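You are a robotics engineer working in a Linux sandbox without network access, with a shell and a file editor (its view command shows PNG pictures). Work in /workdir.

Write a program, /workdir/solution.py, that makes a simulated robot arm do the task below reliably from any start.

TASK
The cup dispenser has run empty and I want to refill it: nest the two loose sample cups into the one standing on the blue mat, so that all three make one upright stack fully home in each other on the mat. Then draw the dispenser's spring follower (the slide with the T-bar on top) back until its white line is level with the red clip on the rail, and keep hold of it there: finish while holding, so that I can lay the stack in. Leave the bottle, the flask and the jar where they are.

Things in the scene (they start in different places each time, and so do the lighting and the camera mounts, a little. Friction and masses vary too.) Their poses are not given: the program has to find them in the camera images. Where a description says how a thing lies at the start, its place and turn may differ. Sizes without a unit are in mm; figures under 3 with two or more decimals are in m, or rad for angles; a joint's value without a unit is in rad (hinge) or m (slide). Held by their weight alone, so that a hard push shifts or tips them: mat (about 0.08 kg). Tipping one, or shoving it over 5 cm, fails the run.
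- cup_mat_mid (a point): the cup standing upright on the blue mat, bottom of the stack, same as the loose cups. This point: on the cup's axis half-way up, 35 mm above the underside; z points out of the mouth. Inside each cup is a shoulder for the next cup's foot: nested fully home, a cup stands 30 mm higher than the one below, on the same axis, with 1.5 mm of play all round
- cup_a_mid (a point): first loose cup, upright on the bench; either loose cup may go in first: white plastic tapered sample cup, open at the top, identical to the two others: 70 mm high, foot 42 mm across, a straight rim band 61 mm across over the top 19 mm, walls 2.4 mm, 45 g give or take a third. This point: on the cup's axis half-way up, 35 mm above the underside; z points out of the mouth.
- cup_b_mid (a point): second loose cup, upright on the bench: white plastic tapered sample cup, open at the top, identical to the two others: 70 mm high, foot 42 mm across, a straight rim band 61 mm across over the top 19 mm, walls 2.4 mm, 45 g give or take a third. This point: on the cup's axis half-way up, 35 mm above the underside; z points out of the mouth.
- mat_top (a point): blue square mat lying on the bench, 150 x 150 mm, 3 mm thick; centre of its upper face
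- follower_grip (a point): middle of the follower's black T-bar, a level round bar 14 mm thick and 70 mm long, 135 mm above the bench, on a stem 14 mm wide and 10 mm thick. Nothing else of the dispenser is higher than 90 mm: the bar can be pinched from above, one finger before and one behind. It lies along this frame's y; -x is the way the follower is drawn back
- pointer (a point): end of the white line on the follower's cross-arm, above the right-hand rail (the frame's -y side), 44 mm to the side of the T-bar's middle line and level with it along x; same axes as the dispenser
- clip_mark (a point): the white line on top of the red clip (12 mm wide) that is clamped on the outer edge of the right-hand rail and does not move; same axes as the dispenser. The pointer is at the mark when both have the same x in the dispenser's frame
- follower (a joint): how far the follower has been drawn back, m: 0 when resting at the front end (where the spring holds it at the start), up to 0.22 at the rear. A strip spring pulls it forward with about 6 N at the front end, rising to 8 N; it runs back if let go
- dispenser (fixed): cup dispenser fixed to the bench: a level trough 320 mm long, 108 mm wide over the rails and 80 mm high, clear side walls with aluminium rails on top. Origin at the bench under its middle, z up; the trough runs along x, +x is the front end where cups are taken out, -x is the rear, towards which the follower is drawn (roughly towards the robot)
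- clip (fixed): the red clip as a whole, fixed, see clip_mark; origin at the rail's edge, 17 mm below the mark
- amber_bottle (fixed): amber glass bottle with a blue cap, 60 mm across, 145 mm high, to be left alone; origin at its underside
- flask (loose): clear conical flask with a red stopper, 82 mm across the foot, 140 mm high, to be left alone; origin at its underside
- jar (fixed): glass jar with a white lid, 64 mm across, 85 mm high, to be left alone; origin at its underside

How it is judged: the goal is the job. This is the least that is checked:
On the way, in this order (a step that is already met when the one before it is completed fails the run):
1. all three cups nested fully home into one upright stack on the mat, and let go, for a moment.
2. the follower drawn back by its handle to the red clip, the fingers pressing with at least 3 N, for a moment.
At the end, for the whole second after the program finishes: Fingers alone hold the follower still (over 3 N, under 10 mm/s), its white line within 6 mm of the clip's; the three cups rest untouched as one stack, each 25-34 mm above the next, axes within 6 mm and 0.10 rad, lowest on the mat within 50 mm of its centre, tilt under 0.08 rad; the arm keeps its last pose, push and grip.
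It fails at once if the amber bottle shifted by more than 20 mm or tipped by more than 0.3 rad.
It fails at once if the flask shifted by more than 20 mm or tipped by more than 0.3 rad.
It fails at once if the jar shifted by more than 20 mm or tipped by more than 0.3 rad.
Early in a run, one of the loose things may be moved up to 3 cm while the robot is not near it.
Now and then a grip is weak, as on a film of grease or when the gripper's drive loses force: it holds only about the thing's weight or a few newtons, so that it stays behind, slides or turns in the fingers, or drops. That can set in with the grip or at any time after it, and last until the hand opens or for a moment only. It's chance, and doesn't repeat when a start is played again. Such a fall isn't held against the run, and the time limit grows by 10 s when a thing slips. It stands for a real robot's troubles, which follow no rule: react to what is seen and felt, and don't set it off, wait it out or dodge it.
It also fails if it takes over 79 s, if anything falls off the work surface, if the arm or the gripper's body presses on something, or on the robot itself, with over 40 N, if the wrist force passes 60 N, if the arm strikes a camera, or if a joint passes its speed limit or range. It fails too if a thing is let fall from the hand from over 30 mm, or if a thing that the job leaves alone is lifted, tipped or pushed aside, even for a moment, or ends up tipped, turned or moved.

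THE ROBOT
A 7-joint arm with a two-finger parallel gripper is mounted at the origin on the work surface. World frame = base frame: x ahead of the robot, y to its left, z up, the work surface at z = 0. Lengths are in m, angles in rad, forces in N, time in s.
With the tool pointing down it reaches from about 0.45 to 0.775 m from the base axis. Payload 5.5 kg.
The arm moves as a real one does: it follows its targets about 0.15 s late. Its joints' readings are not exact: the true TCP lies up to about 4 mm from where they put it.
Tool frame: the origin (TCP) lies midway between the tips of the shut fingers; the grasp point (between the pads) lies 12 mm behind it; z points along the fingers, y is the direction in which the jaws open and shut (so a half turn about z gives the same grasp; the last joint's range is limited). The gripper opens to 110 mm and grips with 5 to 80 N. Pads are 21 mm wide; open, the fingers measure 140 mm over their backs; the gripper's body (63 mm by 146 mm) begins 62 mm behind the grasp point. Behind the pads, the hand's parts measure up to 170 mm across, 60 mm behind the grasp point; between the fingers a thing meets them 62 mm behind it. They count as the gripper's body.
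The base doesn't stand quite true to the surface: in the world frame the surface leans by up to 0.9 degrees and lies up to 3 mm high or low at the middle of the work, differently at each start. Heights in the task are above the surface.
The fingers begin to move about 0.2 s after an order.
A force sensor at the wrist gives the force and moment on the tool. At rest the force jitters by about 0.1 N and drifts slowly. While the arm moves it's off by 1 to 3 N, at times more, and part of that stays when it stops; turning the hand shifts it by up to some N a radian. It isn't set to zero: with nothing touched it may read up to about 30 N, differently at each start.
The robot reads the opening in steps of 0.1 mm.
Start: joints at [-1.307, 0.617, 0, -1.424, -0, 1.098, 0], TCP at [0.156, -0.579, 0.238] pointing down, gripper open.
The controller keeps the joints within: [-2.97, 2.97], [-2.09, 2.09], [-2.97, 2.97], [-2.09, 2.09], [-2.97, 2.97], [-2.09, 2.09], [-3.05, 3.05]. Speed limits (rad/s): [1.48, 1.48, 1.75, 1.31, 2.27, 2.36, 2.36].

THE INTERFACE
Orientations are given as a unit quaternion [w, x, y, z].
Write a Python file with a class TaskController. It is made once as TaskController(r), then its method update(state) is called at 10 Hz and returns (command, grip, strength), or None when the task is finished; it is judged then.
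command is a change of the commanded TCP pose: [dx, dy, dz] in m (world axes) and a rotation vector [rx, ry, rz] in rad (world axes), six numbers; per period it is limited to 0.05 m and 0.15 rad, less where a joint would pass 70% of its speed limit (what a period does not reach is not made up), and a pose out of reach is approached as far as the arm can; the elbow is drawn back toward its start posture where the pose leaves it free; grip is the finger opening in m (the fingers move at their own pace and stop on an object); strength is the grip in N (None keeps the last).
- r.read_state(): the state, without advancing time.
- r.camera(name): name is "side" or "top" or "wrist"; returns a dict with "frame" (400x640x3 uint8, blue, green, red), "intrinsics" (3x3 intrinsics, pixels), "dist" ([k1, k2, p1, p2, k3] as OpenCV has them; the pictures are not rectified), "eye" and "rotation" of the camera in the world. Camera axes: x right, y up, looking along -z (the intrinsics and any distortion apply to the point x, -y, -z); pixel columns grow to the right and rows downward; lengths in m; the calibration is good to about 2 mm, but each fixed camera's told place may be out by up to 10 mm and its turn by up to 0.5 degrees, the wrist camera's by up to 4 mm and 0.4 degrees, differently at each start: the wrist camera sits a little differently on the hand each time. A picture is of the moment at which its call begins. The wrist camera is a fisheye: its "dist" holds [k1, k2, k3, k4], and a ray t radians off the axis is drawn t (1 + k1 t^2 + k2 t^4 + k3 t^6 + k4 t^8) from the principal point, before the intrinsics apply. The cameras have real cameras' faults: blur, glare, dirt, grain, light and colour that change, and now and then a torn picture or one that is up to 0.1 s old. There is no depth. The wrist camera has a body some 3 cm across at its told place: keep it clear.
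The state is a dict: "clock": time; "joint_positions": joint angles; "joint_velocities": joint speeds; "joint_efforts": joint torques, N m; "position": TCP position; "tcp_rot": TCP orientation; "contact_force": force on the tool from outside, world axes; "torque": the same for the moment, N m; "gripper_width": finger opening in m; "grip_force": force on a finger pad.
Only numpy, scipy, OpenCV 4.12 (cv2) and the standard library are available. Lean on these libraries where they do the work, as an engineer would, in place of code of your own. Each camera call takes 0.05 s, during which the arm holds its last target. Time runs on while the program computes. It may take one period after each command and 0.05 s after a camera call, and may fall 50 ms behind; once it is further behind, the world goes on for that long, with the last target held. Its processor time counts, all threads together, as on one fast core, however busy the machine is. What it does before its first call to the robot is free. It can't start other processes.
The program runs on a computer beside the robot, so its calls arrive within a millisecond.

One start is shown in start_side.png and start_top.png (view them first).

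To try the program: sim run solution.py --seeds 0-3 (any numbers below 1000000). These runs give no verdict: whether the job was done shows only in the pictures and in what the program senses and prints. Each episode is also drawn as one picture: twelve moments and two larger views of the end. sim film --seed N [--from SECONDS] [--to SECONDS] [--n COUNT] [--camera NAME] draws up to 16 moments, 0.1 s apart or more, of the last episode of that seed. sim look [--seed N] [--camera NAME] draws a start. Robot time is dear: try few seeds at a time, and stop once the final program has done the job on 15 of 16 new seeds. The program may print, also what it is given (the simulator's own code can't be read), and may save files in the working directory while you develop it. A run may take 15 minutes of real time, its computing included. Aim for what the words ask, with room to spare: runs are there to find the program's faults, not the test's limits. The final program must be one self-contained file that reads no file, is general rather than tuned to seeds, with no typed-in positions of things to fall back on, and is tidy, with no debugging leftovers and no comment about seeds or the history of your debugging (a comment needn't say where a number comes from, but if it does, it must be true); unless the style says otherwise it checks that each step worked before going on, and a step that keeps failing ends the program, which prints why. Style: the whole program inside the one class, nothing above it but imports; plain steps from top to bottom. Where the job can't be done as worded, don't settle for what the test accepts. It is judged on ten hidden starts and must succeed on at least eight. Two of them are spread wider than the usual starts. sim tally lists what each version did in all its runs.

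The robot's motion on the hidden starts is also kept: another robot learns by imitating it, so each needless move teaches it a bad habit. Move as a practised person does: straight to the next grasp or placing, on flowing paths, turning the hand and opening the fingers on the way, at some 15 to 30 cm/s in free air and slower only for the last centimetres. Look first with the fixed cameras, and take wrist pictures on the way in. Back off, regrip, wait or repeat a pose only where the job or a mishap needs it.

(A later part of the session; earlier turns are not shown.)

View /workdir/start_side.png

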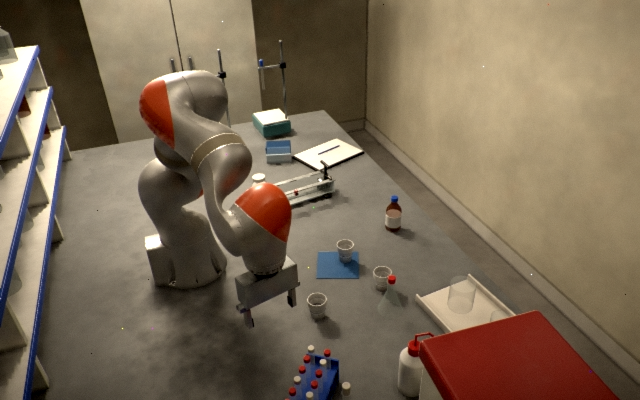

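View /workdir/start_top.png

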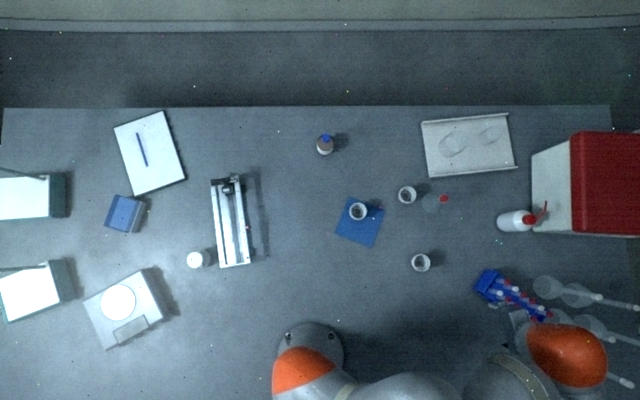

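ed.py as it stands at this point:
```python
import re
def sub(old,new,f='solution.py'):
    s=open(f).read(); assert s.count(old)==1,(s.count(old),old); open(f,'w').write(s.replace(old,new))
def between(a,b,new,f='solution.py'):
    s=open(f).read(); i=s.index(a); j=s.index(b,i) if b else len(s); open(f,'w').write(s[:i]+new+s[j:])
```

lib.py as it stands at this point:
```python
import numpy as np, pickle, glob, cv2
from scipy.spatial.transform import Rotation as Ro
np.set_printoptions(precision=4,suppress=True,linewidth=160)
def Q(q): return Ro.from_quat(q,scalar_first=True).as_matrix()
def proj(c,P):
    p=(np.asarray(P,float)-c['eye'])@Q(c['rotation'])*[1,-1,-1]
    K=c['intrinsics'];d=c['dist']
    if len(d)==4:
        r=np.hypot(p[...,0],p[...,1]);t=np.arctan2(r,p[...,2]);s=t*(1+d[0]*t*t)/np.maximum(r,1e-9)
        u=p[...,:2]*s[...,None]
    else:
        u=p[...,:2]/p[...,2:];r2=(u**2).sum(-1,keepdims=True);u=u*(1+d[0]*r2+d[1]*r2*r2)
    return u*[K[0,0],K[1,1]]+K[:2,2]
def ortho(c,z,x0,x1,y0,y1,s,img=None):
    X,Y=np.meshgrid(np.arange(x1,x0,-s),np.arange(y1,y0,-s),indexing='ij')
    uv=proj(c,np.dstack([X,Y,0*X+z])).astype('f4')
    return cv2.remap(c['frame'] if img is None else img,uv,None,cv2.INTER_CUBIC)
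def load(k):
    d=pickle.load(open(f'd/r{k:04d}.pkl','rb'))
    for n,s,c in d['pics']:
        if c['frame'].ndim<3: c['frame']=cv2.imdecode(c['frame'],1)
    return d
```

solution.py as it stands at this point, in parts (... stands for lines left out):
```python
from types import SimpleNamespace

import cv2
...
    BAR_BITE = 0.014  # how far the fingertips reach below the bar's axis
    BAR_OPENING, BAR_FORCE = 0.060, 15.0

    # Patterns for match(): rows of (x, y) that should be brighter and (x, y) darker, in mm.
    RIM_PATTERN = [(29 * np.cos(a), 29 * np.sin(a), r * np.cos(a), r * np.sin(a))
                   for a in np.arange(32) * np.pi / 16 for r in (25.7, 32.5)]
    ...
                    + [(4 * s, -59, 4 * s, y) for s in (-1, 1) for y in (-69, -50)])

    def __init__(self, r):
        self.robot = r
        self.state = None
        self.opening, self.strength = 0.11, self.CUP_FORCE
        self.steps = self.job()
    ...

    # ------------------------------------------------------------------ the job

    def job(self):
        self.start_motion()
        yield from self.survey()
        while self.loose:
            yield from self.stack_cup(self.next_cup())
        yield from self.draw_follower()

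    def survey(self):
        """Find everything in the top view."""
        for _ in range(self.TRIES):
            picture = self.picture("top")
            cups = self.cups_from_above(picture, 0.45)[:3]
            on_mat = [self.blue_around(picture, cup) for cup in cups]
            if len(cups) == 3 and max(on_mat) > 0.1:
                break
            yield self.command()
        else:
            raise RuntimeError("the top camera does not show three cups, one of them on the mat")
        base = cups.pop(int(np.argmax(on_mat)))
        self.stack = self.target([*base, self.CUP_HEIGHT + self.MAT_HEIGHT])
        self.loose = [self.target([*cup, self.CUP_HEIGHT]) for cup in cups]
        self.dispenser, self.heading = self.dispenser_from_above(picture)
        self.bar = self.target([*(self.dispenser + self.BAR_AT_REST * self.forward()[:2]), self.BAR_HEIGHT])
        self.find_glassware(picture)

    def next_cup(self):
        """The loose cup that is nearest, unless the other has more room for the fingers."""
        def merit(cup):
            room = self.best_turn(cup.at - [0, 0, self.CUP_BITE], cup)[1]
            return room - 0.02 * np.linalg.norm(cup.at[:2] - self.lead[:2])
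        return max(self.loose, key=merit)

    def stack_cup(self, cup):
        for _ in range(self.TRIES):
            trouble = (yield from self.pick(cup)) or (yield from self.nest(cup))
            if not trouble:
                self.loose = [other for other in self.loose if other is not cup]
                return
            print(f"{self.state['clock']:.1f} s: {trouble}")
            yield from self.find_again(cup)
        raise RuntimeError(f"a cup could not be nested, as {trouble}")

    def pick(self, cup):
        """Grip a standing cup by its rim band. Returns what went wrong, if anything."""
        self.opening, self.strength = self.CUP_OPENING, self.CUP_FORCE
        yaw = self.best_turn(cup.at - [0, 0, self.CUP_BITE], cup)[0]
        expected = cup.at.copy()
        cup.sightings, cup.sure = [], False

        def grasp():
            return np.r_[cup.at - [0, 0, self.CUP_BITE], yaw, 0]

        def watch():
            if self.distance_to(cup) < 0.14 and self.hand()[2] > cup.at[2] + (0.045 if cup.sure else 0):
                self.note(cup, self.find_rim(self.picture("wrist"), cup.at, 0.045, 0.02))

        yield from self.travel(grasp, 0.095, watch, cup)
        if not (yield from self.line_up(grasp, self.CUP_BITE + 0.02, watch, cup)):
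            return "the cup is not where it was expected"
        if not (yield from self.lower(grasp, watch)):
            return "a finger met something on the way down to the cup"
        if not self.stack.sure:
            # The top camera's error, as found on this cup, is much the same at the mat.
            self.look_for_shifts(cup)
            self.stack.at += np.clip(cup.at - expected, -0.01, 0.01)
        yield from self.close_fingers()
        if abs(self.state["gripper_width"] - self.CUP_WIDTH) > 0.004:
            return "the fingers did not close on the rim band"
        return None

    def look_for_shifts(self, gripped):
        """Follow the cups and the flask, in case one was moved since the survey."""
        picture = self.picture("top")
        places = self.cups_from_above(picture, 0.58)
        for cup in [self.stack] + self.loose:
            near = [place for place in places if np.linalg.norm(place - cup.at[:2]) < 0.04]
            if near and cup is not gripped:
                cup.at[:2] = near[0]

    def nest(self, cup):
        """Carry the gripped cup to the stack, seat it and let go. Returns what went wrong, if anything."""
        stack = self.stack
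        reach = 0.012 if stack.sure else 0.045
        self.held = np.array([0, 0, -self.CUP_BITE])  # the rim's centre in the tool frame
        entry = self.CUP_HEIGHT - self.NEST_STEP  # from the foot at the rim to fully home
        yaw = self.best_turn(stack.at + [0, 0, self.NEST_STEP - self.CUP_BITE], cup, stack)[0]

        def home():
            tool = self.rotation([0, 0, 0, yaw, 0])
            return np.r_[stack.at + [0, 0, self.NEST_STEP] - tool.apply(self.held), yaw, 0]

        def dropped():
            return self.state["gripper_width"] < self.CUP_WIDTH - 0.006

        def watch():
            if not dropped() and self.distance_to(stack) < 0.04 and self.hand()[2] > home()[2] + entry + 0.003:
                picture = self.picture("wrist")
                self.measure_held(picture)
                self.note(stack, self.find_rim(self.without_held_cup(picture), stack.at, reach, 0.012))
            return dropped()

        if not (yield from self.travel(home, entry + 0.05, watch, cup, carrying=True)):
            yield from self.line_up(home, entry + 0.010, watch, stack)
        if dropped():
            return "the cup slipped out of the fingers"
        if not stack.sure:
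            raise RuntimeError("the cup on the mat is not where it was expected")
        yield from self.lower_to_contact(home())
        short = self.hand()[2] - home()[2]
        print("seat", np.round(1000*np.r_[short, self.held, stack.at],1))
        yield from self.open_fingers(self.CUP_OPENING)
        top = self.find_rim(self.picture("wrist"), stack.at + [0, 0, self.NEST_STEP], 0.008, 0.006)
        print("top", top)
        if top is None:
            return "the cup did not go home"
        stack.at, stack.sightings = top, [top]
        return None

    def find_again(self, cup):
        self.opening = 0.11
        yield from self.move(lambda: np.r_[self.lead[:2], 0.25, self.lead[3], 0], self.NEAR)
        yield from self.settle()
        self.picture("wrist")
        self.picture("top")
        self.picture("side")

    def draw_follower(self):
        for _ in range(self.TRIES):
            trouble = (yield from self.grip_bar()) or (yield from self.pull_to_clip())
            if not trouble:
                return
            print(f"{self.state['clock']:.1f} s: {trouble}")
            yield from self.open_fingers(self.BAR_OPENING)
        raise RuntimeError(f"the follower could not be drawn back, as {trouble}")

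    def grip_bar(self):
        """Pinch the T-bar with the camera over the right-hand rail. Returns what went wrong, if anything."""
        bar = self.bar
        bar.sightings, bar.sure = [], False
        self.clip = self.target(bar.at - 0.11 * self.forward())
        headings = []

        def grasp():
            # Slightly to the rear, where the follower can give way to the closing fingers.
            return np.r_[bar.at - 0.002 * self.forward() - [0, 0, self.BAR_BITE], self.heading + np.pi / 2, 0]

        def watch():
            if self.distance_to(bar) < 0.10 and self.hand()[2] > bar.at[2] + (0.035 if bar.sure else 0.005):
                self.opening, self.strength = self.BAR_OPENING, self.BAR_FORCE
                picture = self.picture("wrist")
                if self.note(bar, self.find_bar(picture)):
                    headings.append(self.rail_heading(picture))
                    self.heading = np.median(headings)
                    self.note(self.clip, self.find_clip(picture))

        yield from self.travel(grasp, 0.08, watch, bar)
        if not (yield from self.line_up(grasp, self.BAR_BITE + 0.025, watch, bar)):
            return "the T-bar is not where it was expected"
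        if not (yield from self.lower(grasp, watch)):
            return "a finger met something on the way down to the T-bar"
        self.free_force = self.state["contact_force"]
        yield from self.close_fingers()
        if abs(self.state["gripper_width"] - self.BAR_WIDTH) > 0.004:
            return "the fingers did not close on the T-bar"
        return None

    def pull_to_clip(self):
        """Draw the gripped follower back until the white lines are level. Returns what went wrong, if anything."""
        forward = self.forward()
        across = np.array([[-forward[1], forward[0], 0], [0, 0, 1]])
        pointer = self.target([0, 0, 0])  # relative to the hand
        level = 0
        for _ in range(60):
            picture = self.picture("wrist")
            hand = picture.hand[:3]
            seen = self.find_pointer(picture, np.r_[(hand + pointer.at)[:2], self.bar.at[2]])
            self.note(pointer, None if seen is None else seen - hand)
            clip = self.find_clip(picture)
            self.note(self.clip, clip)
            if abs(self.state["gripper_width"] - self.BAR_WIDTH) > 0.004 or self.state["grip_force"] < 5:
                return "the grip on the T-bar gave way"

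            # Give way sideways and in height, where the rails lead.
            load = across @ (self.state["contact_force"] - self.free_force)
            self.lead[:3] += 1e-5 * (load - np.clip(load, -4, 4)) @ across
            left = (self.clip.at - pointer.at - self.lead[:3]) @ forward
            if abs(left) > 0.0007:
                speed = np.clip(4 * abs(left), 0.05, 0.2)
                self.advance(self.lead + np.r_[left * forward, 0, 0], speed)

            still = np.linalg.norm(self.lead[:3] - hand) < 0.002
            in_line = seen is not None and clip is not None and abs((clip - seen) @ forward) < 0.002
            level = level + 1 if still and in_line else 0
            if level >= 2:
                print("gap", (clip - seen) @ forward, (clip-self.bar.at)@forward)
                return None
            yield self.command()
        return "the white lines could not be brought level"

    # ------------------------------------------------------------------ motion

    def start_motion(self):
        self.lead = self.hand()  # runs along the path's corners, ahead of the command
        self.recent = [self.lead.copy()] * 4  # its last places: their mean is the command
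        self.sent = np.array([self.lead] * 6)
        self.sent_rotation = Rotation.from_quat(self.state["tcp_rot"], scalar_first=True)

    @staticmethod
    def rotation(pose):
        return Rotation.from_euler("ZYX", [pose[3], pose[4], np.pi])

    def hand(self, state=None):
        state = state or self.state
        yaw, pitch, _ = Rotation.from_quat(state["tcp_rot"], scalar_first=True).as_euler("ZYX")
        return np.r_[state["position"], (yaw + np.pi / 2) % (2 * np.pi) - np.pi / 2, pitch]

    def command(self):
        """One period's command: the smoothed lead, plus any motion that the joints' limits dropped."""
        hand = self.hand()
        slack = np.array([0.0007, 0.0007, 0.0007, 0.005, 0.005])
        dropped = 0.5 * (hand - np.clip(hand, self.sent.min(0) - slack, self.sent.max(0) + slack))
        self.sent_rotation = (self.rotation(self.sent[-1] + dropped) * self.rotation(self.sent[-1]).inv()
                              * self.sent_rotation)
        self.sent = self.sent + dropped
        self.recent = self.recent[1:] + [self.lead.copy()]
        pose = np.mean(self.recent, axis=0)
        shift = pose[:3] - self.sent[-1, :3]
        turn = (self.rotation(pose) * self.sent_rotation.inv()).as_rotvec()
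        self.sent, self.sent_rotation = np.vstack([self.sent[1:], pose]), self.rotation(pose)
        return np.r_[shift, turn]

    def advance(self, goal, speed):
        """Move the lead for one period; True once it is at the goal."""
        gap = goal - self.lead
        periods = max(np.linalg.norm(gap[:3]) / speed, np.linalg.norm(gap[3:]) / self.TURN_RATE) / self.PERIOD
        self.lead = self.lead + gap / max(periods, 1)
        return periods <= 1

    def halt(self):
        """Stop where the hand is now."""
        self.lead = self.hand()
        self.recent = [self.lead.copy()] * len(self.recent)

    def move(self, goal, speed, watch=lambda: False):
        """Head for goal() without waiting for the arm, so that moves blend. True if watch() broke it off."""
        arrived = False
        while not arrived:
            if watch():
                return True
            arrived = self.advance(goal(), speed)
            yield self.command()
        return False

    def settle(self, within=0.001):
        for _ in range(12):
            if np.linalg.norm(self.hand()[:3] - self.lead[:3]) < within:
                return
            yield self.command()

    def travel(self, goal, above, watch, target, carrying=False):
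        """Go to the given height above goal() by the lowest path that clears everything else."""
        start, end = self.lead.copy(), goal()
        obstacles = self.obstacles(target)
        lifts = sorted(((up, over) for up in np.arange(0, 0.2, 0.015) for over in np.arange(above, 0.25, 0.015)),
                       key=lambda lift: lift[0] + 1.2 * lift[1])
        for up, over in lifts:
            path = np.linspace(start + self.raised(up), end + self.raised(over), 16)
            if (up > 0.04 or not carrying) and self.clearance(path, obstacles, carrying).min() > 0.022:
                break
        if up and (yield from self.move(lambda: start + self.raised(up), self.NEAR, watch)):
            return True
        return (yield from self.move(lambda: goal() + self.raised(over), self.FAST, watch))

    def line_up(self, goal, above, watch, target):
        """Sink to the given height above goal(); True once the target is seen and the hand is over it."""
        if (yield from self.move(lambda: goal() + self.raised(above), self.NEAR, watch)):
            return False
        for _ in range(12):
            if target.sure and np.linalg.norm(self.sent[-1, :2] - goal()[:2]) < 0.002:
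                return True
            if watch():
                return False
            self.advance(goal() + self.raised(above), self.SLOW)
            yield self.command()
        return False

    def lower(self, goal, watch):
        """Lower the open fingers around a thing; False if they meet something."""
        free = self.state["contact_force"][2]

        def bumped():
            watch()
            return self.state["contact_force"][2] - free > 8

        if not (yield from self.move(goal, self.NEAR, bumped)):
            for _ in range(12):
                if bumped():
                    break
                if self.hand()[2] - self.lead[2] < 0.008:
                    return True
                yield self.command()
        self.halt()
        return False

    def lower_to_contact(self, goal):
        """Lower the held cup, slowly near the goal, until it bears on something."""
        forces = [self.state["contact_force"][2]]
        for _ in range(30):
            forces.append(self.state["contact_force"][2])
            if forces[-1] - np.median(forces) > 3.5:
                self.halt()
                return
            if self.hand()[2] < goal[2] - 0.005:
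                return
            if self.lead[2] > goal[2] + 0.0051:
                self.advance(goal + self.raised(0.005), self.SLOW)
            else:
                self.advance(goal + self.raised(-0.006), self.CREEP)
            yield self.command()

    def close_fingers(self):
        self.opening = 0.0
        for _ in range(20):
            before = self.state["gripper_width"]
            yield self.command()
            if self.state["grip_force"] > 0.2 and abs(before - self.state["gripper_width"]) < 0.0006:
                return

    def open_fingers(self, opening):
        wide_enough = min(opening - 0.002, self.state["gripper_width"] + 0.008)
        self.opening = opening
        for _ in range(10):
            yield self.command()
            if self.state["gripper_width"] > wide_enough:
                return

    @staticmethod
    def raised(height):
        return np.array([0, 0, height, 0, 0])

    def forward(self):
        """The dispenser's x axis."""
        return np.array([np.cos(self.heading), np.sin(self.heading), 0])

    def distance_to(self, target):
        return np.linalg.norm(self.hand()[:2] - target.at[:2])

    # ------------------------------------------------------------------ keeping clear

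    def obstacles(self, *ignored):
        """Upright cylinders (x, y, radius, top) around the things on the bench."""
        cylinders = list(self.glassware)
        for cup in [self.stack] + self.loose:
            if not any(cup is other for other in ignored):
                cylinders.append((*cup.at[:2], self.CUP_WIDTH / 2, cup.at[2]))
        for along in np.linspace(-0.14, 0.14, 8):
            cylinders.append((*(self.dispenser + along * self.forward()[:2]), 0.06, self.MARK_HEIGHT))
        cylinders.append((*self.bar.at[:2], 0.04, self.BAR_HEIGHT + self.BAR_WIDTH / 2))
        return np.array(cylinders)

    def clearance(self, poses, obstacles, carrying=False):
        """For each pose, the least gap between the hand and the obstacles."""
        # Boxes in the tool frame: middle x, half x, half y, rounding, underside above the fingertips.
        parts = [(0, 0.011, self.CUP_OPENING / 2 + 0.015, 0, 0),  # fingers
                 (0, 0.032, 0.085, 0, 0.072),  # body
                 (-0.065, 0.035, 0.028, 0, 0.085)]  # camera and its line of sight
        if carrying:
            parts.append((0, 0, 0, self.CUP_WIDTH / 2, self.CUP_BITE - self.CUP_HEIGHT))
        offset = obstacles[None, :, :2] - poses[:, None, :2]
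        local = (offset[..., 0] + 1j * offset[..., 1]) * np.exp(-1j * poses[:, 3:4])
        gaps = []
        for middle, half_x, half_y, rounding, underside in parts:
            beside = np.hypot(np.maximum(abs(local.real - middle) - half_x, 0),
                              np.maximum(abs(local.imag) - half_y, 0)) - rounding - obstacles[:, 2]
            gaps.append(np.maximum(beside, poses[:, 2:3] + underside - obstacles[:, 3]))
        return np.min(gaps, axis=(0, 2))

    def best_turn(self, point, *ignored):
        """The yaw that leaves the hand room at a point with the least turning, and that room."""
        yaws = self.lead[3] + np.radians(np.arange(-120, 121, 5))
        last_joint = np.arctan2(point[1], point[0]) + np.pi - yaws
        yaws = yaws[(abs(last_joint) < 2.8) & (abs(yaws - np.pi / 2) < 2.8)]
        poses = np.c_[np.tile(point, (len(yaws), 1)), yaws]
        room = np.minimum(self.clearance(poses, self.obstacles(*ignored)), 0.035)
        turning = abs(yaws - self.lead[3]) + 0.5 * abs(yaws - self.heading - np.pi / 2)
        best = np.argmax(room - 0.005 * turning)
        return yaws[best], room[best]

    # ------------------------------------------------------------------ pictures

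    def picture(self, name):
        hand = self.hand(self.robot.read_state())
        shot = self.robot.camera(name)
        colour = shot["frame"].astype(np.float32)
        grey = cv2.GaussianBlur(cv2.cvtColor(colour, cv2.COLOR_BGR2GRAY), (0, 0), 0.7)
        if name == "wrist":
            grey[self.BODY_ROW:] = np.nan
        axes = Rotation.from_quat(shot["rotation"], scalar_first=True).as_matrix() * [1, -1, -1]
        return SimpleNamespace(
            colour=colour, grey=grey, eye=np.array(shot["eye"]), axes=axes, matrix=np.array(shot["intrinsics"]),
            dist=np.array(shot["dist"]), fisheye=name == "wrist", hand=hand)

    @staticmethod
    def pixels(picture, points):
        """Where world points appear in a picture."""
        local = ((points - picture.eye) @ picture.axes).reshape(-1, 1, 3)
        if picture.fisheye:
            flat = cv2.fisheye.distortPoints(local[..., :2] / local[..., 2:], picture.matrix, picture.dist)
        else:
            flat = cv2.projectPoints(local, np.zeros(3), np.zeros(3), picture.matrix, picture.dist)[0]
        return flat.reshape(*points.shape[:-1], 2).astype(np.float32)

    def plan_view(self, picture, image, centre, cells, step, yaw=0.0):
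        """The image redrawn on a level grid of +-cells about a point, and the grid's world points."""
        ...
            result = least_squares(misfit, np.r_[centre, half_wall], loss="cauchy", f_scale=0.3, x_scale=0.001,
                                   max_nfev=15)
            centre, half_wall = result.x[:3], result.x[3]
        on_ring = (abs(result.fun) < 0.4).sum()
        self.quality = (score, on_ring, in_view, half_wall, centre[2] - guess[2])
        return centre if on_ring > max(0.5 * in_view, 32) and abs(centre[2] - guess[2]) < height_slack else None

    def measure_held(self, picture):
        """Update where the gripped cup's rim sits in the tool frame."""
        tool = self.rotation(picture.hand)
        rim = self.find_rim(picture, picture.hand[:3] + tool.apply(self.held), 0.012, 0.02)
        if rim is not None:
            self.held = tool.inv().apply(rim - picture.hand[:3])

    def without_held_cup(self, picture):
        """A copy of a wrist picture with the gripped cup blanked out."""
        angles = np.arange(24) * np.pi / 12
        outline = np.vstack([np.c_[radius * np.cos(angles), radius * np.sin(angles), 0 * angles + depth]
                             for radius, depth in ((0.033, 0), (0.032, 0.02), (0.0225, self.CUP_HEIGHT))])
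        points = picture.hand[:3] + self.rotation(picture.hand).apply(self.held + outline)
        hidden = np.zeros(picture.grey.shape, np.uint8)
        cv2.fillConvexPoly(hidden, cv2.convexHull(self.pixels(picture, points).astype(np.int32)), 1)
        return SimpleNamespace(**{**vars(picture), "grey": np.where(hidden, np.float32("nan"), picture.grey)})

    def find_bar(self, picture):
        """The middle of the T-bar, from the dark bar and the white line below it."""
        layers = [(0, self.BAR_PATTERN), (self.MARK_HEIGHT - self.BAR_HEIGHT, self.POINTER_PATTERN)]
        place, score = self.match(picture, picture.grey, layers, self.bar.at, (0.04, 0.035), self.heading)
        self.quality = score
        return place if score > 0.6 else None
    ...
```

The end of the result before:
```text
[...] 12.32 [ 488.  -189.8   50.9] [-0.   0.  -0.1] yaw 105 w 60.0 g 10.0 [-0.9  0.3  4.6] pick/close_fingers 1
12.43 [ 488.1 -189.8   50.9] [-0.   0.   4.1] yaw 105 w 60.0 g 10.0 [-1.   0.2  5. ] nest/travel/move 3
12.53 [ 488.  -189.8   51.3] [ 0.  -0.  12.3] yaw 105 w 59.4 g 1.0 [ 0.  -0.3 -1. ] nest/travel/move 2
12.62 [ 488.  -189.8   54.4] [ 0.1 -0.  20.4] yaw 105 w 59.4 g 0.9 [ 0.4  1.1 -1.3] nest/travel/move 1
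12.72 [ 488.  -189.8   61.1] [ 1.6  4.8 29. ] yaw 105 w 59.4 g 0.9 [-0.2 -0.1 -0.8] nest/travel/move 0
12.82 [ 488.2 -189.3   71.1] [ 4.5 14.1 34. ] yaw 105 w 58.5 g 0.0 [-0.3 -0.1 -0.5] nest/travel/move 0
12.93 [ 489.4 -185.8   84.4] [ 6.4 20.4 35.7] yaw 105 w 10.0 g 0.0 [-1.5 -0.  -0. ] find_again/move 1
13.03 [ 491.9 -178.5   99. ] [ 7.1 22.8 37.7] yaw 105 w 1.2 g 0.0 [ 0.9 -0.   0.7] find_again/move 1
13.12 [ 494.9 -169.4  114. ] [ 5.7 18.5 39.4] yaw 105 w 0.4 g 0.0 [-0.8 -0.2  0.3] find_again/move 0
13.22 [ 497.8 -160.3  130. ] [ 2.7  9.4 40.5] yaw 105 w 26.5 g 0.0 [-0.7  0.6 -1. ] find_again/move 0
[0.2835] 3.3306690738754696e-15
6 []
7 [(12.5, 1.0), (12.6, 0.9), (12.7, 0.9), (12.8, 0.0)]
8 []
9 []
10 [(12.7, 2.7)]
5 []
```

```bash
cd /workdir; cp solution.py v1.py; python3 - <<'E'
from ed import *
sub('''        self.robot = r
''','''        cv2.setNumThreads(1)
        self.robot = r
''')
sub("    TRIES = 4\n","    ELBOW_RATE = 0.8\n    SHOULDER_HEIGHT, UPPER_ARM, FOREARM, WRIST_TO_TIP = 0.36, 0.42, 0.40, 0.2835\n    TRIES = 4\n")
between("    def job(self):","    def survey",'''    def job(self):
        self.start_motion()
        yield from self.survey()

        mishaps = 0
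        while self.loose:
            cup = self.next_cup()
            if cup.fallen is not None:
                trouble = yield from self.stand_up(cup)
            else:
                trouble = (yield from self.pick(cup)) or (yield from self.nest(cup))
            if trouble:
                mishaps = self.report(trouble, mishaps)
                yield from self.take_stock(cup)

        mishaps = 0
        while trouble := (yield from self.grip_bar()) or (yield from self.pull_to_clip()):
            mishaps = self.report(trouble, mishaps)
            yield from self.let_go_of_bar()

    def report(self, trouble, mishaps):
        """Tell of a step that failed, and give up if there have been too many."""
        if mishaps >= self.TRIES:
            raise RuntimeError(f"a step keeps failing: {trouble}")
        print(f"{self.state['clock']:.1f} s: {trouble}.")
        return mishaps + 1

''')
sub("        self.find_glassware(picture)\n","        self.find_glassware(picture)\n        self.top_error = None\n")
between("    def next_cup","    def grip_bar",'''    def next_cup(self):
        """The loose cup that is nearest, unless the other has more room for the fingers."""
        def merit(cup):
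            room = self.best_turn(cup.at - [0, 0, self.CUP_BITE], cup)[1]
            return room - 0.02 * self.distance_to(cup) + (cup.fallen is not None)
        return max(self.loose, key=merit)

    # ------------------------------------------------------------------ the cups

    def pick(self, cup):
        """Grip a standing cup by its rim band. Returns what went wrong, if anything."""
        self.opening, self.strength = self.CUP_OPENING, self.CUP_FORCE
        bite = np.array([0, 0, self.CUP_BITE])
        yaw = self.best_turn(cup.at - bite, cup)[0]
        neighbours = [other for other in [self.stack] + self.loose
                      if other is not cup and np.linalg.norm((other.at - cup.at)[:2]) < 0.13]
        cup.sightings, cup.sure = [], False

        def grasp():
            return np.r_[cup.at - bite, yaw, 0]

        def watch():
            nonlocal yaw
            height = self.hand()[2] - cup.at[2]
            if self.distance_to(cup) > 0.14 or height < (0.04 if cup.sure else 0):
                return
            picture = self.picture("wrist")
            for thing in [cup] + neighbours:
                self.track_cup(thing, picture, 0.045 if thing is cup else 0.035)
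            if cup.sure and self.top_error is None:
                self.correct_survey(cup)
            if height > 0.04 and self.clearance(grasp()[None], cup)[0] < 0.008:
                yaw = self.best_turn(cup.at - bite, cup)[0]

        yield from self.travel(grasp, 0.095, watch, cup)
        if not (yield from self.line_up(grasp, self.CUP_BITE + 0.02, watch, cup)):
            return "the cup is not where it was expected"
        if not (yield from self.reach_in(grasp, self.CUP_BITE + 0.02, watch, cup)):
            return "the fingers could not get down around the cup"
        if not self.stack.sure:
            self.look_for_shifts(cup)
        if not (yield from self.close_fingers(self.CUP_WIDTH)):
            return "the fingers did not close on the rim band"
        return None

    def track_cup(self, cup, picture, reach):
        seen = self.find_rim(picture, cup.at, reach, 0.02)
        others = [other.at for other in [self.stack] + self.loose if other is not cup]
        if seen is not None and all(np.linalg.norm((seen - other)[:2]) > 0.04 for other in others):
            self.note(cup, seen)

    def correct_survey(self, cup):
        """Apply the top camera's error, as the wrist camera finds it on one cup, to the other things."""
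        error = cup.at - cup.surveyed
        if np.linalg.norm(error[:2]) > 0.02:  # more likely the cup was moved
            error[:2] = 0
        self.top_error = error
        for thing in [self.stack, self.bar] + self.loose:
            if not thing.sightings:
                thing.at += error if thing is not self.bar else error * [1, 1, 0]
        self.dispenser = self.dispenser + error[:2]
        self.glassware = [(x + error[0], y + error[1], *shape) for x, y, *shape in self.glassware]

    def look_for_shifts(self, gripped):
        """Follow any other cup that the top camera now shows somewhere else."""
        places = self.cups_from_above(self.picture("top"), 0.58)
        for cup in [self.stack] + self.loose:
            near = [place for place in places if np.linalg.norm(place - cup.surveyed[:2]) < 0.04]
            if near and cup is not gripped and not cup.sure:
                cup.at[:2] = near[0] + self.top_error[:2]

    def nest(self, cup):
        """Carry the gripped cup to the stack, seat it and let go. Returns what went wrong, if anything."""
        stack = self.stack
        reach = 0.015 if self.nested else 0.045
        stack.sightings, stack.sure = stack.sightings[-1:] if self.nested else [], False
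        self.held = np.array([0, 0, -self.CUP_BITE])  # the rim's centre in the tool frame
        entry = self.CUP_HEIGHT - self.NEST_STEP  # from the foot at the rim to fully home
        yaw = self.best_turn(stack.at + [0, 0, self.NEST_STEP - self.CUP_BITE], cup, stack)[0]
        tool = self.rotation([0, 0, 0, yaw, 0])
        start = self.lead.copy()
        weak = unseen = 0

        def home():
            return np.r_[stack.at + [0, 0, self.NEST_STEP] - tool.apply(self.held), yaw, 0]

        def dropped():
            return self.state["gripper_width"] < self.CUP_WIDTH - 0.006

        def watch():
            nonlocal weak, unseen
            weak = weak + 1 if self.grip_is_weak() else 0
            if dropped() or (weak > 1 and self.hand()[2] < start[2] + 0.008):
                return True
            if self.distance_to(stack) < 0.04 and self.hand()[2] > home()[2] + entry + 0.003:
                picture = self.picture("wrist")
                self.measure_held(picture)
                self.note(stack, self.find_rim(self.without_held_cup(picture), stack.at, reach, 0.012))
                unseen += not stack.sightings
                if not stack.sightings and 3 < unseen < 9:  # go on a little: it is hidden behind the held cup
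                    stack.at = stack.at + tool.apply([0.008, 0, 0])
            return False

        load = self.cup_outline(self.held, [0, 0, -1])
        while (yield from self.travel(home, entry + 0.05, watch, cup, load)) and not dropped():
            print(f"{self.state['clock']:.1f} s: the grip is weak; setting the cup back to grip again.")
            self.halt(start)
            yield from self.settle(0.003)
            if dropped() or not (yield from self.regrip(self.CUP_WIDTH)):
                return "the cup slipped out of the fingers"
            weak = 0

        for _ in range(self.TRIES):
            lined_up = not dropped() and (yield from self.line_up(home, entry + 0.010, watch, stack))
            if dropped():
                return "the cup slipped out of the fingers"
            if not lined_up:
                raise RuntimeError("the cup on the mat is not where it was expected")
            yield from self.set_down(home())
            print("seat", np.round(1000*np.r_[self.hand()[2] - home()[2], self.held, stack.at],1))
            if dropped() or self.hand()[2] - home()[2] < 0.009:
                break
            print(f"{self.state['clock']:.1f} s: the cup caught before it was home; lifting it to aim again.")
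            stack.sightings, stack.sure = [], False
            yield from self.move(lambda: home() + self.raised(entry + 0.045), self.NEAR)
            yield from self.settle(0.01)
        else:
            raise RuntimeError("the cup keeps catching before it is home")

        yield from self.open_fingers(self.CUP_OPENING)
        top, clear = None, self.lead + self.raised(0.045)
        for _ in range(8):
            top = self.find_rim(self.picture("wrist"), stack.at + [0, 0, self.NEST_STEP], 0.008, 0.008)
            if top is not None:
                print("top", top)
                self.count_as_nested(cup, top)
                return None
            self.advance(clear, self.NEAR)
            yield self.command()
        return "the cup was not seen to be home"

    def count_as_nested(self, cup, top):
        self.stack.at, self.stack.sightings, self.stack.sure = top, [top], True
        self.loose = [other for other in self.loose if other is not cup]
        self.nested += 1

    def take_stock(self, cup):
        self.opening = 0.11
        above = np.r_[self.hand()[:2], 0.28, self.lead[3], 0]
        yield from self.move(lambda: above, self.FAST)
        yield from self.settle()
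        self.picture("wrist")
        above = above + [0.04, -0.06, -0.07, 0, 0]
        yield from self.move(lambda: above, self.FAST)
        yield from self.settle()
        self.picture("wrist")
        raise RuntimeError("probe")

    # ------------------------------------------------------------------ the follower

''')
sub("        self.loose = [self.target([*cup, self.CUP_HEIGHT]) for cup in cups]\n","        self.loose = [self.target([*cup, self.CUP_HEIGHT]) for cup in cups]\n        self.nested = 0\n")
between("        yield from self.travel(grasp, 0.08, watch, bar)","    def pull_to_clip",'''        yield from self.travel(grasp, 0.08, watch, bar)
        if not (yield from self.line_up(grasp, self.BAR_BITE + 0.025, watch, bar)):
            return "the T-bar is not where it was expected"
        if not (yield from self.reach_in(grasp, self.BAR_BITE + 0.025, watch, bar)):
            return "the fingers could not get down around the T-bar"
        self.free_force = self.state["contact_force"]
        if not (yield from self.close_fingers(self.BAR_WIDTH)):
            return "the fingers did not close on the T-bar"
        return None

''')
between("    def pull_to_clip","    # ------------------------------------------------------------------ motion",'''    def pull_to_clip(self):
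        """Draw the gripped follower back until the white lines are level. Returns what went wrong, if anything."""
        forward = self.forward()
        across = np.array([[-forward[1], forward[0], 0], [0, 0, 1]])
        pointer = 0.0  # how far the white line is ahead of the hand
        level = weak = regrips = 0
        for _ in range(70):
            pinched = abs(self.state["gripper_width"] - self.BAR_WIDTH) < 0.003
            weak = 0 if pinched and not self.grip_is_weak() else weak + 1
            if self.state["gripper_width"] < self.BAR_WIDTH / 2 or regrips > 2:
                return "the grip on the T-bar gave way"
            if weak > 2:
                print(f"{self.state['clock']:.1f} s: the grip is weak; gripping the T-bar again.")
                yield from self.regrip(self.BAR_WIDTH)  # the front finger holds the follower meanwhile
                weak, regrips = 0, regrips + 1
                continue

            picture = self.picture("wrist")
            hand = picture.hand[:3]
            line = self.find_pointer(picture, np.r_[hand[:2], self.bar.at[2]])
            clip = self.find_clip(picture)
            self.note(self.clip, clip)
            slow = np.linalg.norm(self.lead[:3] - hand) < 0.015
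            if line is not None and slow and not weak:
                pointer = (line - hand) @ forward

            # Give way sideways and in height, where the rails lead.
            load = across @ (self.state["contact_force"] - self.free_force)
            self.lead[:3] += 1.5e-5 * (load - np.clip(load, -4, 4)) @ across
            left = (self.clip.at - self.lead[:3]) @ forward - pointer
            if abs(left) > 0.0008 and not weak:
                self.advance(self.lead + np.r_[left * forward, 0, 0], np.clip(5 * abs(left), 0.08, self.FAST))

            still = np.linalg.norm(self.lead[:3] - hand) < 0.002
            in_line = line is not None and clip is not None and abs((clip - line) @ forward) < 0.0025
            level = level + 1 if still and in_line and not weak else 0
            if level >= 2:
                print("gap", (clip - line) @ forward, (clip-self.bar.at)@forward)
                return None
            yield self.command()
        return "the white lines could not be brought level"

    def let_go_of_bar(self):
        """Lead the follower back to its rest if it is still between the fingers, and open them."""
        if self.opening == 0 and self.state["gripper_width"] > self.BAR_WIDTH / 2:
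            rest = self.lead + np.r_[(self.bar.at - self.lead[:3]) @ self.forward() * self.forward(), 0, 0]
            yield from self.move(lambda: rest, self.NEAR)
            yield from self.settle(0.003)
        yield from self.open_fingers(self.BAR_OPENING)
        clear = self.lead + self.raised(0.05)
        yield from self.move(lambda: clear, self.NEAR)

''')
between("    def start_motion","    # ------------------------------------------------------------------ pictures",'''    def start_motion(self):
        self.lead = np.array([0, 0, 0, np.pi / 2, 0])  # runs along the path's corners, ahead of the command
        self.halt(self.hand())
        self.sent = np.array([self.lead] * 6)  # the latest commanded poses
        self.sent_rotation = Rotation.from_quat(self.state["tcp_rot"], scalar_first=True)

    @staticmethod
    def rotation(pose):
        pose = np.asarray(pose, float)
        return Rotation.from_euler("ZYX", np.stack([pose[..., 3], pose[..., 4], 0 * pose[..., 4] + np.pi], -1))

    def hand(self, state=None):
        state = state or self.state
        yaw, pitch, _ = Rotation.from_quat(state["tcp_rot"], scalar_first=True).as_euler("ZYX")
        yaw += 2 * np.pi * round((self.lead[3] - yaw) / (2 * np.pi))
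        return np.r_[state["position"], yaw, pitch]

    def joints(self, poses):
        """The elbow's bend and the three wrist angles for each pose, with the elbow upright."""
        tool = self.rotation(poses)
        x, y, z = (poses[:, :3] - tool.apply([0, 0, self.WRIST_TO_TIP]) - [0, 0, self.SHOULDER_HEIGHT]).T
        span = np.sqrt(x * x + y * y + z * z)
        elbow = np.arccos(np.clip((span ** 2 - self.UPPER_ARM ** 2 - self.FOREARM ** 2)
                                  / (2 * self.UPPER_ARM * self.FOREARM), -1, 1))
        slope = np.arctan2(np.hypot(x, y), z) + np.arcsin(np.minimum(self.UPPER_ARM * np.sin(elbow) / span, 1))
        forearm = Rotation.from_euler("ZY", np.c_[np.arctan2(y, x), slope])
        return np.c_[elbow, (forearm.inv() * tool).as_euler("ZYZ")]

    def command(self):
        """One period's command: the smoothed lead, plus any motion that the joints' limits dropped."""
        hand = self.hand()
        slack = np.array([0.0005, 0.0005, 0.0007, 0.005, 0.005])
        dropped = 0.5 * (hand - np.clip(hand, self.sent.min(0) - slack, self.sent.max(0) + slack))
        before = self.rotation(self.sent[-1] + dropped) * self.rotation(self.sent[-1]).inv() * self.sent_rotation
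        self.recent = self.recent[1:] + [self.lead.copy()]
        pose = np.mean(self.recent, axis=0)
        shift = (pose - self.sent[-1] - dropped)[:3]
        self.sent, self.sent_rotation = np.vstack([self.sent[1:] + dropped, pose]), self.rotation(pose)
        return np.r_[shift, (self.sent_rotation * before.inv()).as_rotvec()]

    def advance(self, goal, speed):
        """Move the lead for one period; True once it is at the goal."""
        gap = goal - self.lead
        seconds = max(np.linalg.norm(gap[:3]) / speed, np.linalg.norm(gap[3:]) / self.TURN_RATE)
        share = self.PERIOD / max(seconds, self.PERIOD)
        turned = abs(np.diff(self.joints(np.array([self.lead, self.lead + share * gap])), axis=0)[0])
        share /= np.clip((turned / self.JOINT_RATES).max() / self.PERIOD, 1, 4)
        self.lead = self.lead + share * gap
        return share == 1

    def halt(self, pose):
        """Go to a pose close by without smoothing, and stay."""
        self.lead = pose.copy()
        self.recent = [pose.copy()] * 4  # the lead's last places: their mean is the command

    def move(self, goal, speed, watch=lambda: False):
        """Head for goal() without waiting for the arm, so that moves blend. True if watch() broke it off."""
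        arrived = False
        while not arrived:
            if watch():
                return True
            arrived = self.advance(goal(), speed)
            yield self.command()
        return False

    def settle(self, within=0.001):
        for _ in range(12):
            yield self.command()
            if max(np.linalg.norm(pose[:3] - self.lead[:3]) for pose in (self.hand(), self.sent[-3])) < within:
                return

    def travel(self, goal, above, watch, target, load=None):
        """Go to a height above goal() by the lowest path that clears the rest. True if watch() broke it off."""
        start, end = self.lead.copy(), goal()
        lifts = [(up, over) for up in np.arange(0 if load is None else 0.045, 0.2, 0.015)
                 for over in np.arange(above, 0.25, 0.015)]
        for up, over in sorted(lifts, key=lambda lift: lift[0] + 1.2 * lift[1]):
            path = np.linspace(start + self.raised(up), end + self.raised(over), 14)
            if self.clearance(path, target, load=load).min() > 0.022:
                break
        if up and (yield from self.move(lambda: start + self.raised(up), self.NEAR, watch)):
            return True
        return (yield from self.move(lambda: goal() + self.raised(over), self.FAST, watch))

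    def line_up(self, goal, above, watch, target):
        """Sink to a height above goal(); True once the target is surely seen and the hand is over it."""
        for _ in range(25):
            if watch():
                return False
            aim = goal() + self.raised(above)
            if not target.sightings:
                aim[2] = max(aim[2], self.lead[2])
            arrived = self.advance(aim, self.NEAR)
            yield self.command()
            off = self.sent[-1] - aim
            if arrived and target.sure and np.linalg.norm(off[:2]) < 0.002 and abs(off[3]) < 0.1:
                return True
        return False

    def reach_in(self, goal, above, watch, target):
        """Lower the open fingers around a thing, lining up again if it moves. False if they meet something."""
        free = self.state["contact_force"][2]
        for _ in range(25):
            watch()
            if self.state["contact_force"][2] - free > 8:
                self.halt(self.hand())
                return False
            if not target.sure or np.linalg.norm((goal() - self.lead)[[0, 1, 3]] * [1, 1, 0.05]) > 0.005:
                if not (yield from self.line_up(goal, above, watch, target)):
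                    return False
            arrived = self.advance(goal(), self.NEAR)
            if arrived and self.hand()[2] - self.lead[2] < 0.012:
                return True
            yield self.command()
        return False

    def set_down(self, goal):
        """Lower the held cup, slowly near the goal, until it bears on something."""
        forces = [self.state["contact_force"][2]]
        for _ in range(30):
            forces.append(self.state["contact_force"][2])
            height = self.hand()[2] - goal[2]
            if forces[-1] - np.median(forces) > (3.5 if height < 0.009 else 6):
                self.halt(self.hand())
                return
            if height < -0.005:
                return
            if self.lead[2] > goal[2] + 0.0051:
                self.advance(goal + self.raised(0.005), self.SLOW)
            else:
                self.advance(goal + self.raised(-0.006), self.CREEP)
            yield self.command()

    def close_fingers(self, width):
        """Close the fingers; True if they stop on something of the given width."""
        self.opening = 0.0
        for period in range(15):
            before = self.state["gripper_width"]
            yield self.command()
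            if period > 1 and abs(before - self.state["gripper_width"]) < 0.003 and self.state["grip_force"] > 0.2:
                break
        return abs(self.state["gripper_width"] - width) < 0.004

    def open_fingers(self, opening):
        wide_enough = min(opening - 0.002, self.state["gripper_width"] + 0.008)
        self.opening = opening
        for period in range(10):
            yield self.command()
            if period > 1 and self.state["gripper_width"] > wide_enough:
                return

    def regrip(self, width):
        yield from self.open_fingers(min(max(width, self.state["gripper_width"]) + 0.02, 0.11))
        return (yield from self.close_fingers(width))

    def grip_is_weak(self):
        return self.state["grip_force"] < 0.6 * self.strength

    @staticmethod
    def raised(height):
        return np.array([0, 0, height, 0, 0])

    def forward(self):
        """The dispenser's x axis."""
        return np.array([np.cos(self.heading), np.sin(self.heading), 0])

    def distance_to(self, target):
        return np.linalg.norm(self.hand()[:2] - target.at[:2])

    # ------------------------------------------------------------------ keeping clear

    def obstacles(self, *ignored):
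        """Upright cylinders (x, y, radius, top) around the things on the bench."""
        cylinders = list(self.glassware)
        for cup in [self.stack] + self.loose:
            if not any(cup is other for other in ignored):
                cylinders.append((*cup.at[:2], self.CUP_WIDTH / 2, cup.at[2]) if cup.fallen is None
                                 else (*cup.at[:2], 0.045, self.CUP_HEIGHT))
        for along in np.linspace(-0.13, 0.13, 6):
            cylinders.append((*(self.dispenser + along * self.forward()[:2]), 0.062, self.MARK_HEIGHT))
        cylinders.append((*self.bar.at[:2], 0.04, self.BAR_HEIGHT + self.BAR_WIDTH / 2))
        return np.array(cylinders)

    def cup_outline(self, rim, axis):
        """Points around a cup's rim, the lower edge of its band and its foot; axis points out of the mouth."""
        onto_axis = Rotation.align_vectors([axis], [[0, 0, 1]])[0]
        angles = np.arange(16) * np.pi / 8
        rings = [np.c_[radius * np.cos(angles), radius * np.sin(angles), 0 * angles - depth]
                 for radius, depth in ((0.032, 0), (0.032, 0.019), (0.0225, self.CUP_HEIGHT))]
        return rim + onto_axis.apply(np.vstack(rings))

    def clearance(self, poses, *ignored, load=None):
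        """For each pose, the least gap between the hand, with any load, and the obstacles."""
        points = self.HAND_POINTS if load is None else np.vstack([self.HAND_POINTS, load])
        points = poses[:, None, :3] + np.einsum("pij,nj->pni", self.rotation(poses).as_matrix(), points)
        x, y, z = points.reshape(-1, 3).T
        gaps = np.full(len(x), np.inf)
        for middle_x, middle_y, radius, top in self.obstacles(*ignored):
            gaps = np.minimum(gaps, np.maximum(np.sqrt((x - middle_x) ** 2 + (y - middle_y) ** 2) - radius, z - top))
        return gaps.reshape(len(poses), -1).min(1)

    def best_turn(self, point, *ignored):
        """The yaw that leaves the hand room at a point with the least turning, and that room."""
        yaws = self.lead[3] + np.radians(np.arange(-150, 151, 5))
        yaws = yaws[abs(np.arctan2(point[1], point[0]) + np.pi - yaws) < 2.7]  # the last joint's range
        room = np.minimum(self.clearance(np.c_[np.tile(point, (len(yaws), 1)), yaws, 0 * yaws], *ignored), 0.03)
        turning = abs(yaws - self.lead[3]) + 0.5 * abs(yaws - self.heading - np.pi / 2)
        best = np.argmax(room - 0.005 * turning)
        return yaws[best], room[best]

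''')
sub("    ELBOW_RATE = 0.8\n","    JOINT_RATES = np.array([0.8, 1.3, 1.3, 1.5])  # elbow and wrist\n")
sub("    # Patterns for match()",'''    # Points on the hand, in the tool frame: fingers, body, camera with its line of sight, wrist.
    HAND_POINTS = np.array([*product((-0.011, 0.011), (-0.059, -0.044, 0.044, 0.059), (0, -0.035)),
                            *product((-0.032, 0, 0.032), np.linspace(-0.085, 0.085, 9), (-0.072, -0.13)),
                            *product((-0.055, -0.08), (-0.025, 0.005), (-0.09,)),
                            *product((-0.1,), (-0.03, -0.01, 0.01), (-0.115, -0.155)),
                            *product((-0.06, 0, 0.06), (-0.06, 0, 0.06), (-0.2, -0.28))])

    # Patterns for match()''')
sub("from types import","from itertools import product\nfrom types import")
sub("local = ((points - picture.eye) @ picture.axes).reshape(-1, 1, 3)","local = cv2.transform((points - picture.eye).reshape(-1, 1, 3), picture.axes.T)")
between("    @staticmethod\n    def target","    def match",'''    @staticmethod
    def target(point):
        """Something to aim at: for a standing cup, the centre of its rim."""
        return SimpleNamespace(at=np.array(point, float), surveyed=np.array(point, float),
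                               sightings=[], sure=False, fallen=None)

    @staticmethod
    def note(target, seen):
        """Take in a sighting; it counts once another agrees, as a picture may be torn or stale."""
        if seen is None:
            return False
        target.sightings = target.sightings[-3:] + [seen]
        alike = [other for other in target.sightings if np.linalg.norm((other - seen)[:2]) < 0.003]
        if len(alike) > 1 or len(target.sightings) == 1:
            target.at, target.sure = np.median(alike, axis=0), len(alike) > 1
        elif np.linalg.norm((seen - target.at)[:2]) > 0.006:
            target.sure = False
        return len(alike) > 1

''')
between("    def measure_held","    def find_bar",'''    def measure_held(self, picture):
        """Update where the gripped cup's rim sits in the tool frame; it may have slid along the fingers."""
        tool = self.rotation(picture.hand)
        for slid in (0, 0.009, -0.009, 0.017):
            rim = self.find_rim(picture, picture.hand[:3] + tool.apply(self.held + [0, 0, slid]), 0.007, 0.008)
            if rim is not None:
                self.held = tool.inv().apply(rim - picture.hand[:3])
                return

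    def without(self, picture, outlines):
        """A copy of a picture with the things inside some sets of world points blanked out."""
        hidden = np.zeros(picture.grey.shape, np.uint8)
        for points in outlines:
            cv2.fillConvexPoly(hidden, cv2.convexHull(self.pixels(picture, points).astype(np.int32)), 1)
        return SimpleNamespace(**{**vars(picture), "grey": np.where(hidden, np.float32("nan"), picture.grey)})

    def without_held_cup(self, picture):
        outline = self.rotation(picture.hand).apply(self.cup_outline(self.held, [0, 0, -1]))
        return self.without(picture, [picture.hand[:3] + outline])

''')
sub("(abs(result.fun) < 0.4).sum()","(abs(result.fun) < 0.55).sum()")
sub("on_ring > max(0.5 * in_view, 32)","on_ring > max(0.42 * in_view, 32)")
E
cat > trim.py <<'E'
from lib import *
import sys
from solution import TaskController as T
class R:
    def read_state(s): return s.st
    def camera(s,n): return s.c
r=R();t=T(r);t.lead=np.array([0,0,0,2,0.]);rng=np.random.default_rng(0)
good=[];bad=[]
for k in map(int,sys.argv[1:]):
    d=load(k);seen={}
    for tt,i,n,g,o,q in d['finds']:
        if n!='find_rim': continue
        if i in seen: continue
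        seen[i]=1
        _,r.st,r.c=d['pics'][i];p=t.picture('wrist');t.quality=None;o=t.find_rim(p,g,.02,.02)
        if t.quality: good.append((k,i,t.quality[0],t.quality[1]/t.quality[2],t.quality[3]*1000))
        for dz in (-.03,.03,.0):
            gg=g+[0,0,dz] if dz else g+[*rng.uniform(-.12,.12,2),0]
            t.quality=None;o2=t.find_rim(p,gg,.02,.012)
            if o2 is not None: bad.append((k,i,dz,*np.round(t.quality,4),np.round((o2-g)*1000)))
good=np.array(good);print(len(good),np.percentile(good[:,2:],[0,2,5,20,50],axis=0));print(good[good[:,3]<.5]);[print(b) for b in bad]
E
python3 trim.py 5 6 7 8 9 10 4
```

```text
181 [[0.4042 0.3264 1.2716]
 [0.5525 0.5103 1.2901]
 [0.5622 0.5347 1.334 ]
 [0.699  0.6806 1.4585]
 [0.9513 0.8681 1.5333]]
[[ 6.     15.      0.6326  0.4236  1.9816]
 [10.     15.      0.5788  0.3264  2.2796]
 [ 4.     50.      0.4099  0.4306  2.7812]]
(5, 4, -0.03, np.float64(0.4073), np.float64(63.0), np.float64(144.0), np.float64(0.0017), np.float64(0.0005), array([  1.,   9., -30.]))
(6, 6, -0.03, np.float64(0.4312), np.float64(62.0), np.float64(144.0), np.float64(0.002), np.float64(0.0036), array([ -0.,   7., -26.]))
(6, 6, 0.0, np.float64(0.7582), np.float64(97.0), np.float64(144.0), np.float64(0.0016), np.float64(-0.0005), array([ 75., -83.,  -0.]))
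(6, 13, -0.03, np.float64(0.4059), np.float64(71.0), np.float64(144.0), np.float64(0.0026), np.float64(0.0003), array([  0.,  -2., -30.]))
(6, 14, -0.03, np.float64(0.4339), np.float64(69.0), np.float64(144.0), np.float64(0.0018), np.float64(-0.0006), array([  2.,  -3., -31.]))
(6, 16, -0.03, np.float64(0.5145), np.float64(69.0), np.float64(144.0), np.float64(0.0025), np.float64(-0.001), array([ -0.,  -1., -31.]))
(6, 19, 0.0, np.float64(0.9947), np.float64(130.0), np.float64(144.0), np.float64(0.0015), np.float64(0.0001), array([-0.,  0.,  0.]))
(6, 24, -0.03, np.float64(0.4617), np.float64(70.0), np.float64(144.0), np.float64(0.0024), np.float64(0.0014), array([  1.,  -5., -29.]))
(6, 24, 0.03, np.float64(0.4877), np.float64(46.0), np.float64(104.0), np.float64(0.0019), np.float64(-0.0004), array([ -5., -19.,  30.]))
(7, 16, -0.03, np.float64(0.4508), np.float64(61.0), np.float64(144.0), np.float64(0.0021), np.float64(0.0029), array([ -1.,   4., -27.]))
(7, 27, 0.0, np.float64(0.9694), np.float64(122.0), np.float64(144.0), np.float64(0.0014), np.float64(0.0), array([ 0., -0.,  0.]))
(7, 32, 0.0, np.float64(0.5657), np.float64(138.0), np.float64(144.0), np.float64(0.0014), np.float64(0.0011), array([ 0., -0.,  1.]))
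(8, 3, -0.03, np.float64(0.4386), np.float64(64.0), np.float64(144.0), np.float64(0.002), np.float64(-0.0029), array([ -4.,   3., -33.]))
(8, 4, -0.03, np.float64(0.4821), np.float64(64.0), np.float64(144.0), np.float64(0.0018), np.float64(-0.0032), array([  2.,   4., -33.]))
(8, 10, -0.03, np.float64(0.4206), np.float64(62.0), np.float64(144.0), np.float64(0.0018), np.float64(0.0002), array([-18.,  -4., -30.]))
(8, 10, 0.0, np.float64(0.9997), np.float64(134.0), np.float64(144.0), np.float64(0.0015), np.float64(-0.0008), array([21., 93., -1.]))
(8, 12, 0.03, np.float64(0.4308), np.float64(42.0), np.float64(98.0), np.float64(0.0015), np.float64(0.0015), array([17., 17., 32.]))
(8, 17, 0.0, np.float64(0.706), np.float64(71.0), np.float64(144.0), np.float64(0.0032), np.float64(0.0029), array([2., 6., 3.]))
(8, 25, 0.0, np.float64(0.4037), np.float64(53.0), np.float64(102.0), np.float64(0.0019), np.float64(-0.0007), array([-1.,  3., -1.]))
(9, 6, -0.03, np.float64(0.4475), np.float64(65.0), np.float64(144.0), np.float64(0.002), np.float64(-0.0003), array([ -9.,  15., -30.]))
(9, 7, -0.03, np.float64(0.404), np.float64(62.0), np.float64(144.0), np.float64(0.002), np.float64(-0.0012), array([-11.,  16., -31.]))
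(9, 33, 0.0, np.float64(0.6626), np.float64(99.0), np.float64(144.0), np.float64(0.0017), np.float64(-0.0018), array([ 98., 100.,  -2.]))
(9, 51, 0.0, np.float64(0.7403), np.float64(106.0), np.float64(144.0), np.float64(0.0017), np.float64(-0.0015), array([ 98., 100.,  -2.]))
(10, 6, -0.03, np.float64(0.4145), np.float64(72.0), np.float64(144.0), np.float64(0.0017), np.float64(0.0111), array([  2.,  12., -19.]))
(10, 14, -0.03, np.float64(0.4419), np.float64(63.0), np.float64(144.0), np.float64(0.0024), np.float64(0.004), array([  0.,  -6., -26.]))
(4, 6, -0.03, np.float64(0.4408), np.float64(65.0), np.float64(144.0), np.float64(0.0019), np.float64(-0.001), array([  2.,  18., -31.]))
(4, 10, 0.0, np.float64(0.9993), np.float64(137.0), np.float64(144.0), np.float64(0.0015), np.float64(0.0002), array([-0., -0.,  0.]))
(4, 13, 0.0, np.float64(0.4157), np.float64(84.0), np.float64(102.0), np.float64(0.0014), np.float64(-0.0001), array([-0.,  0., -0.]))
(4, 15, -0.03, np.float64(0.4302), np.float64(61.0), np.float64(144.0), np.float64(0.0018), np.float64(-0.0058), array([  0.,  16., -36.]))
(4, 47, -0.03, np.float64(0.4331), np.float64(62.0), np.float64(144.0), np.float64(0.0018), np.float64(-0.0069), array([  0.,  16., -37.]))
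(4, 50, 0.03, np.float64(0.9775), np.float64(84.0), np.float64(91.0), np.float64(0.0015), np.float64(0.0007), array([-1., -0., 31.]))
```

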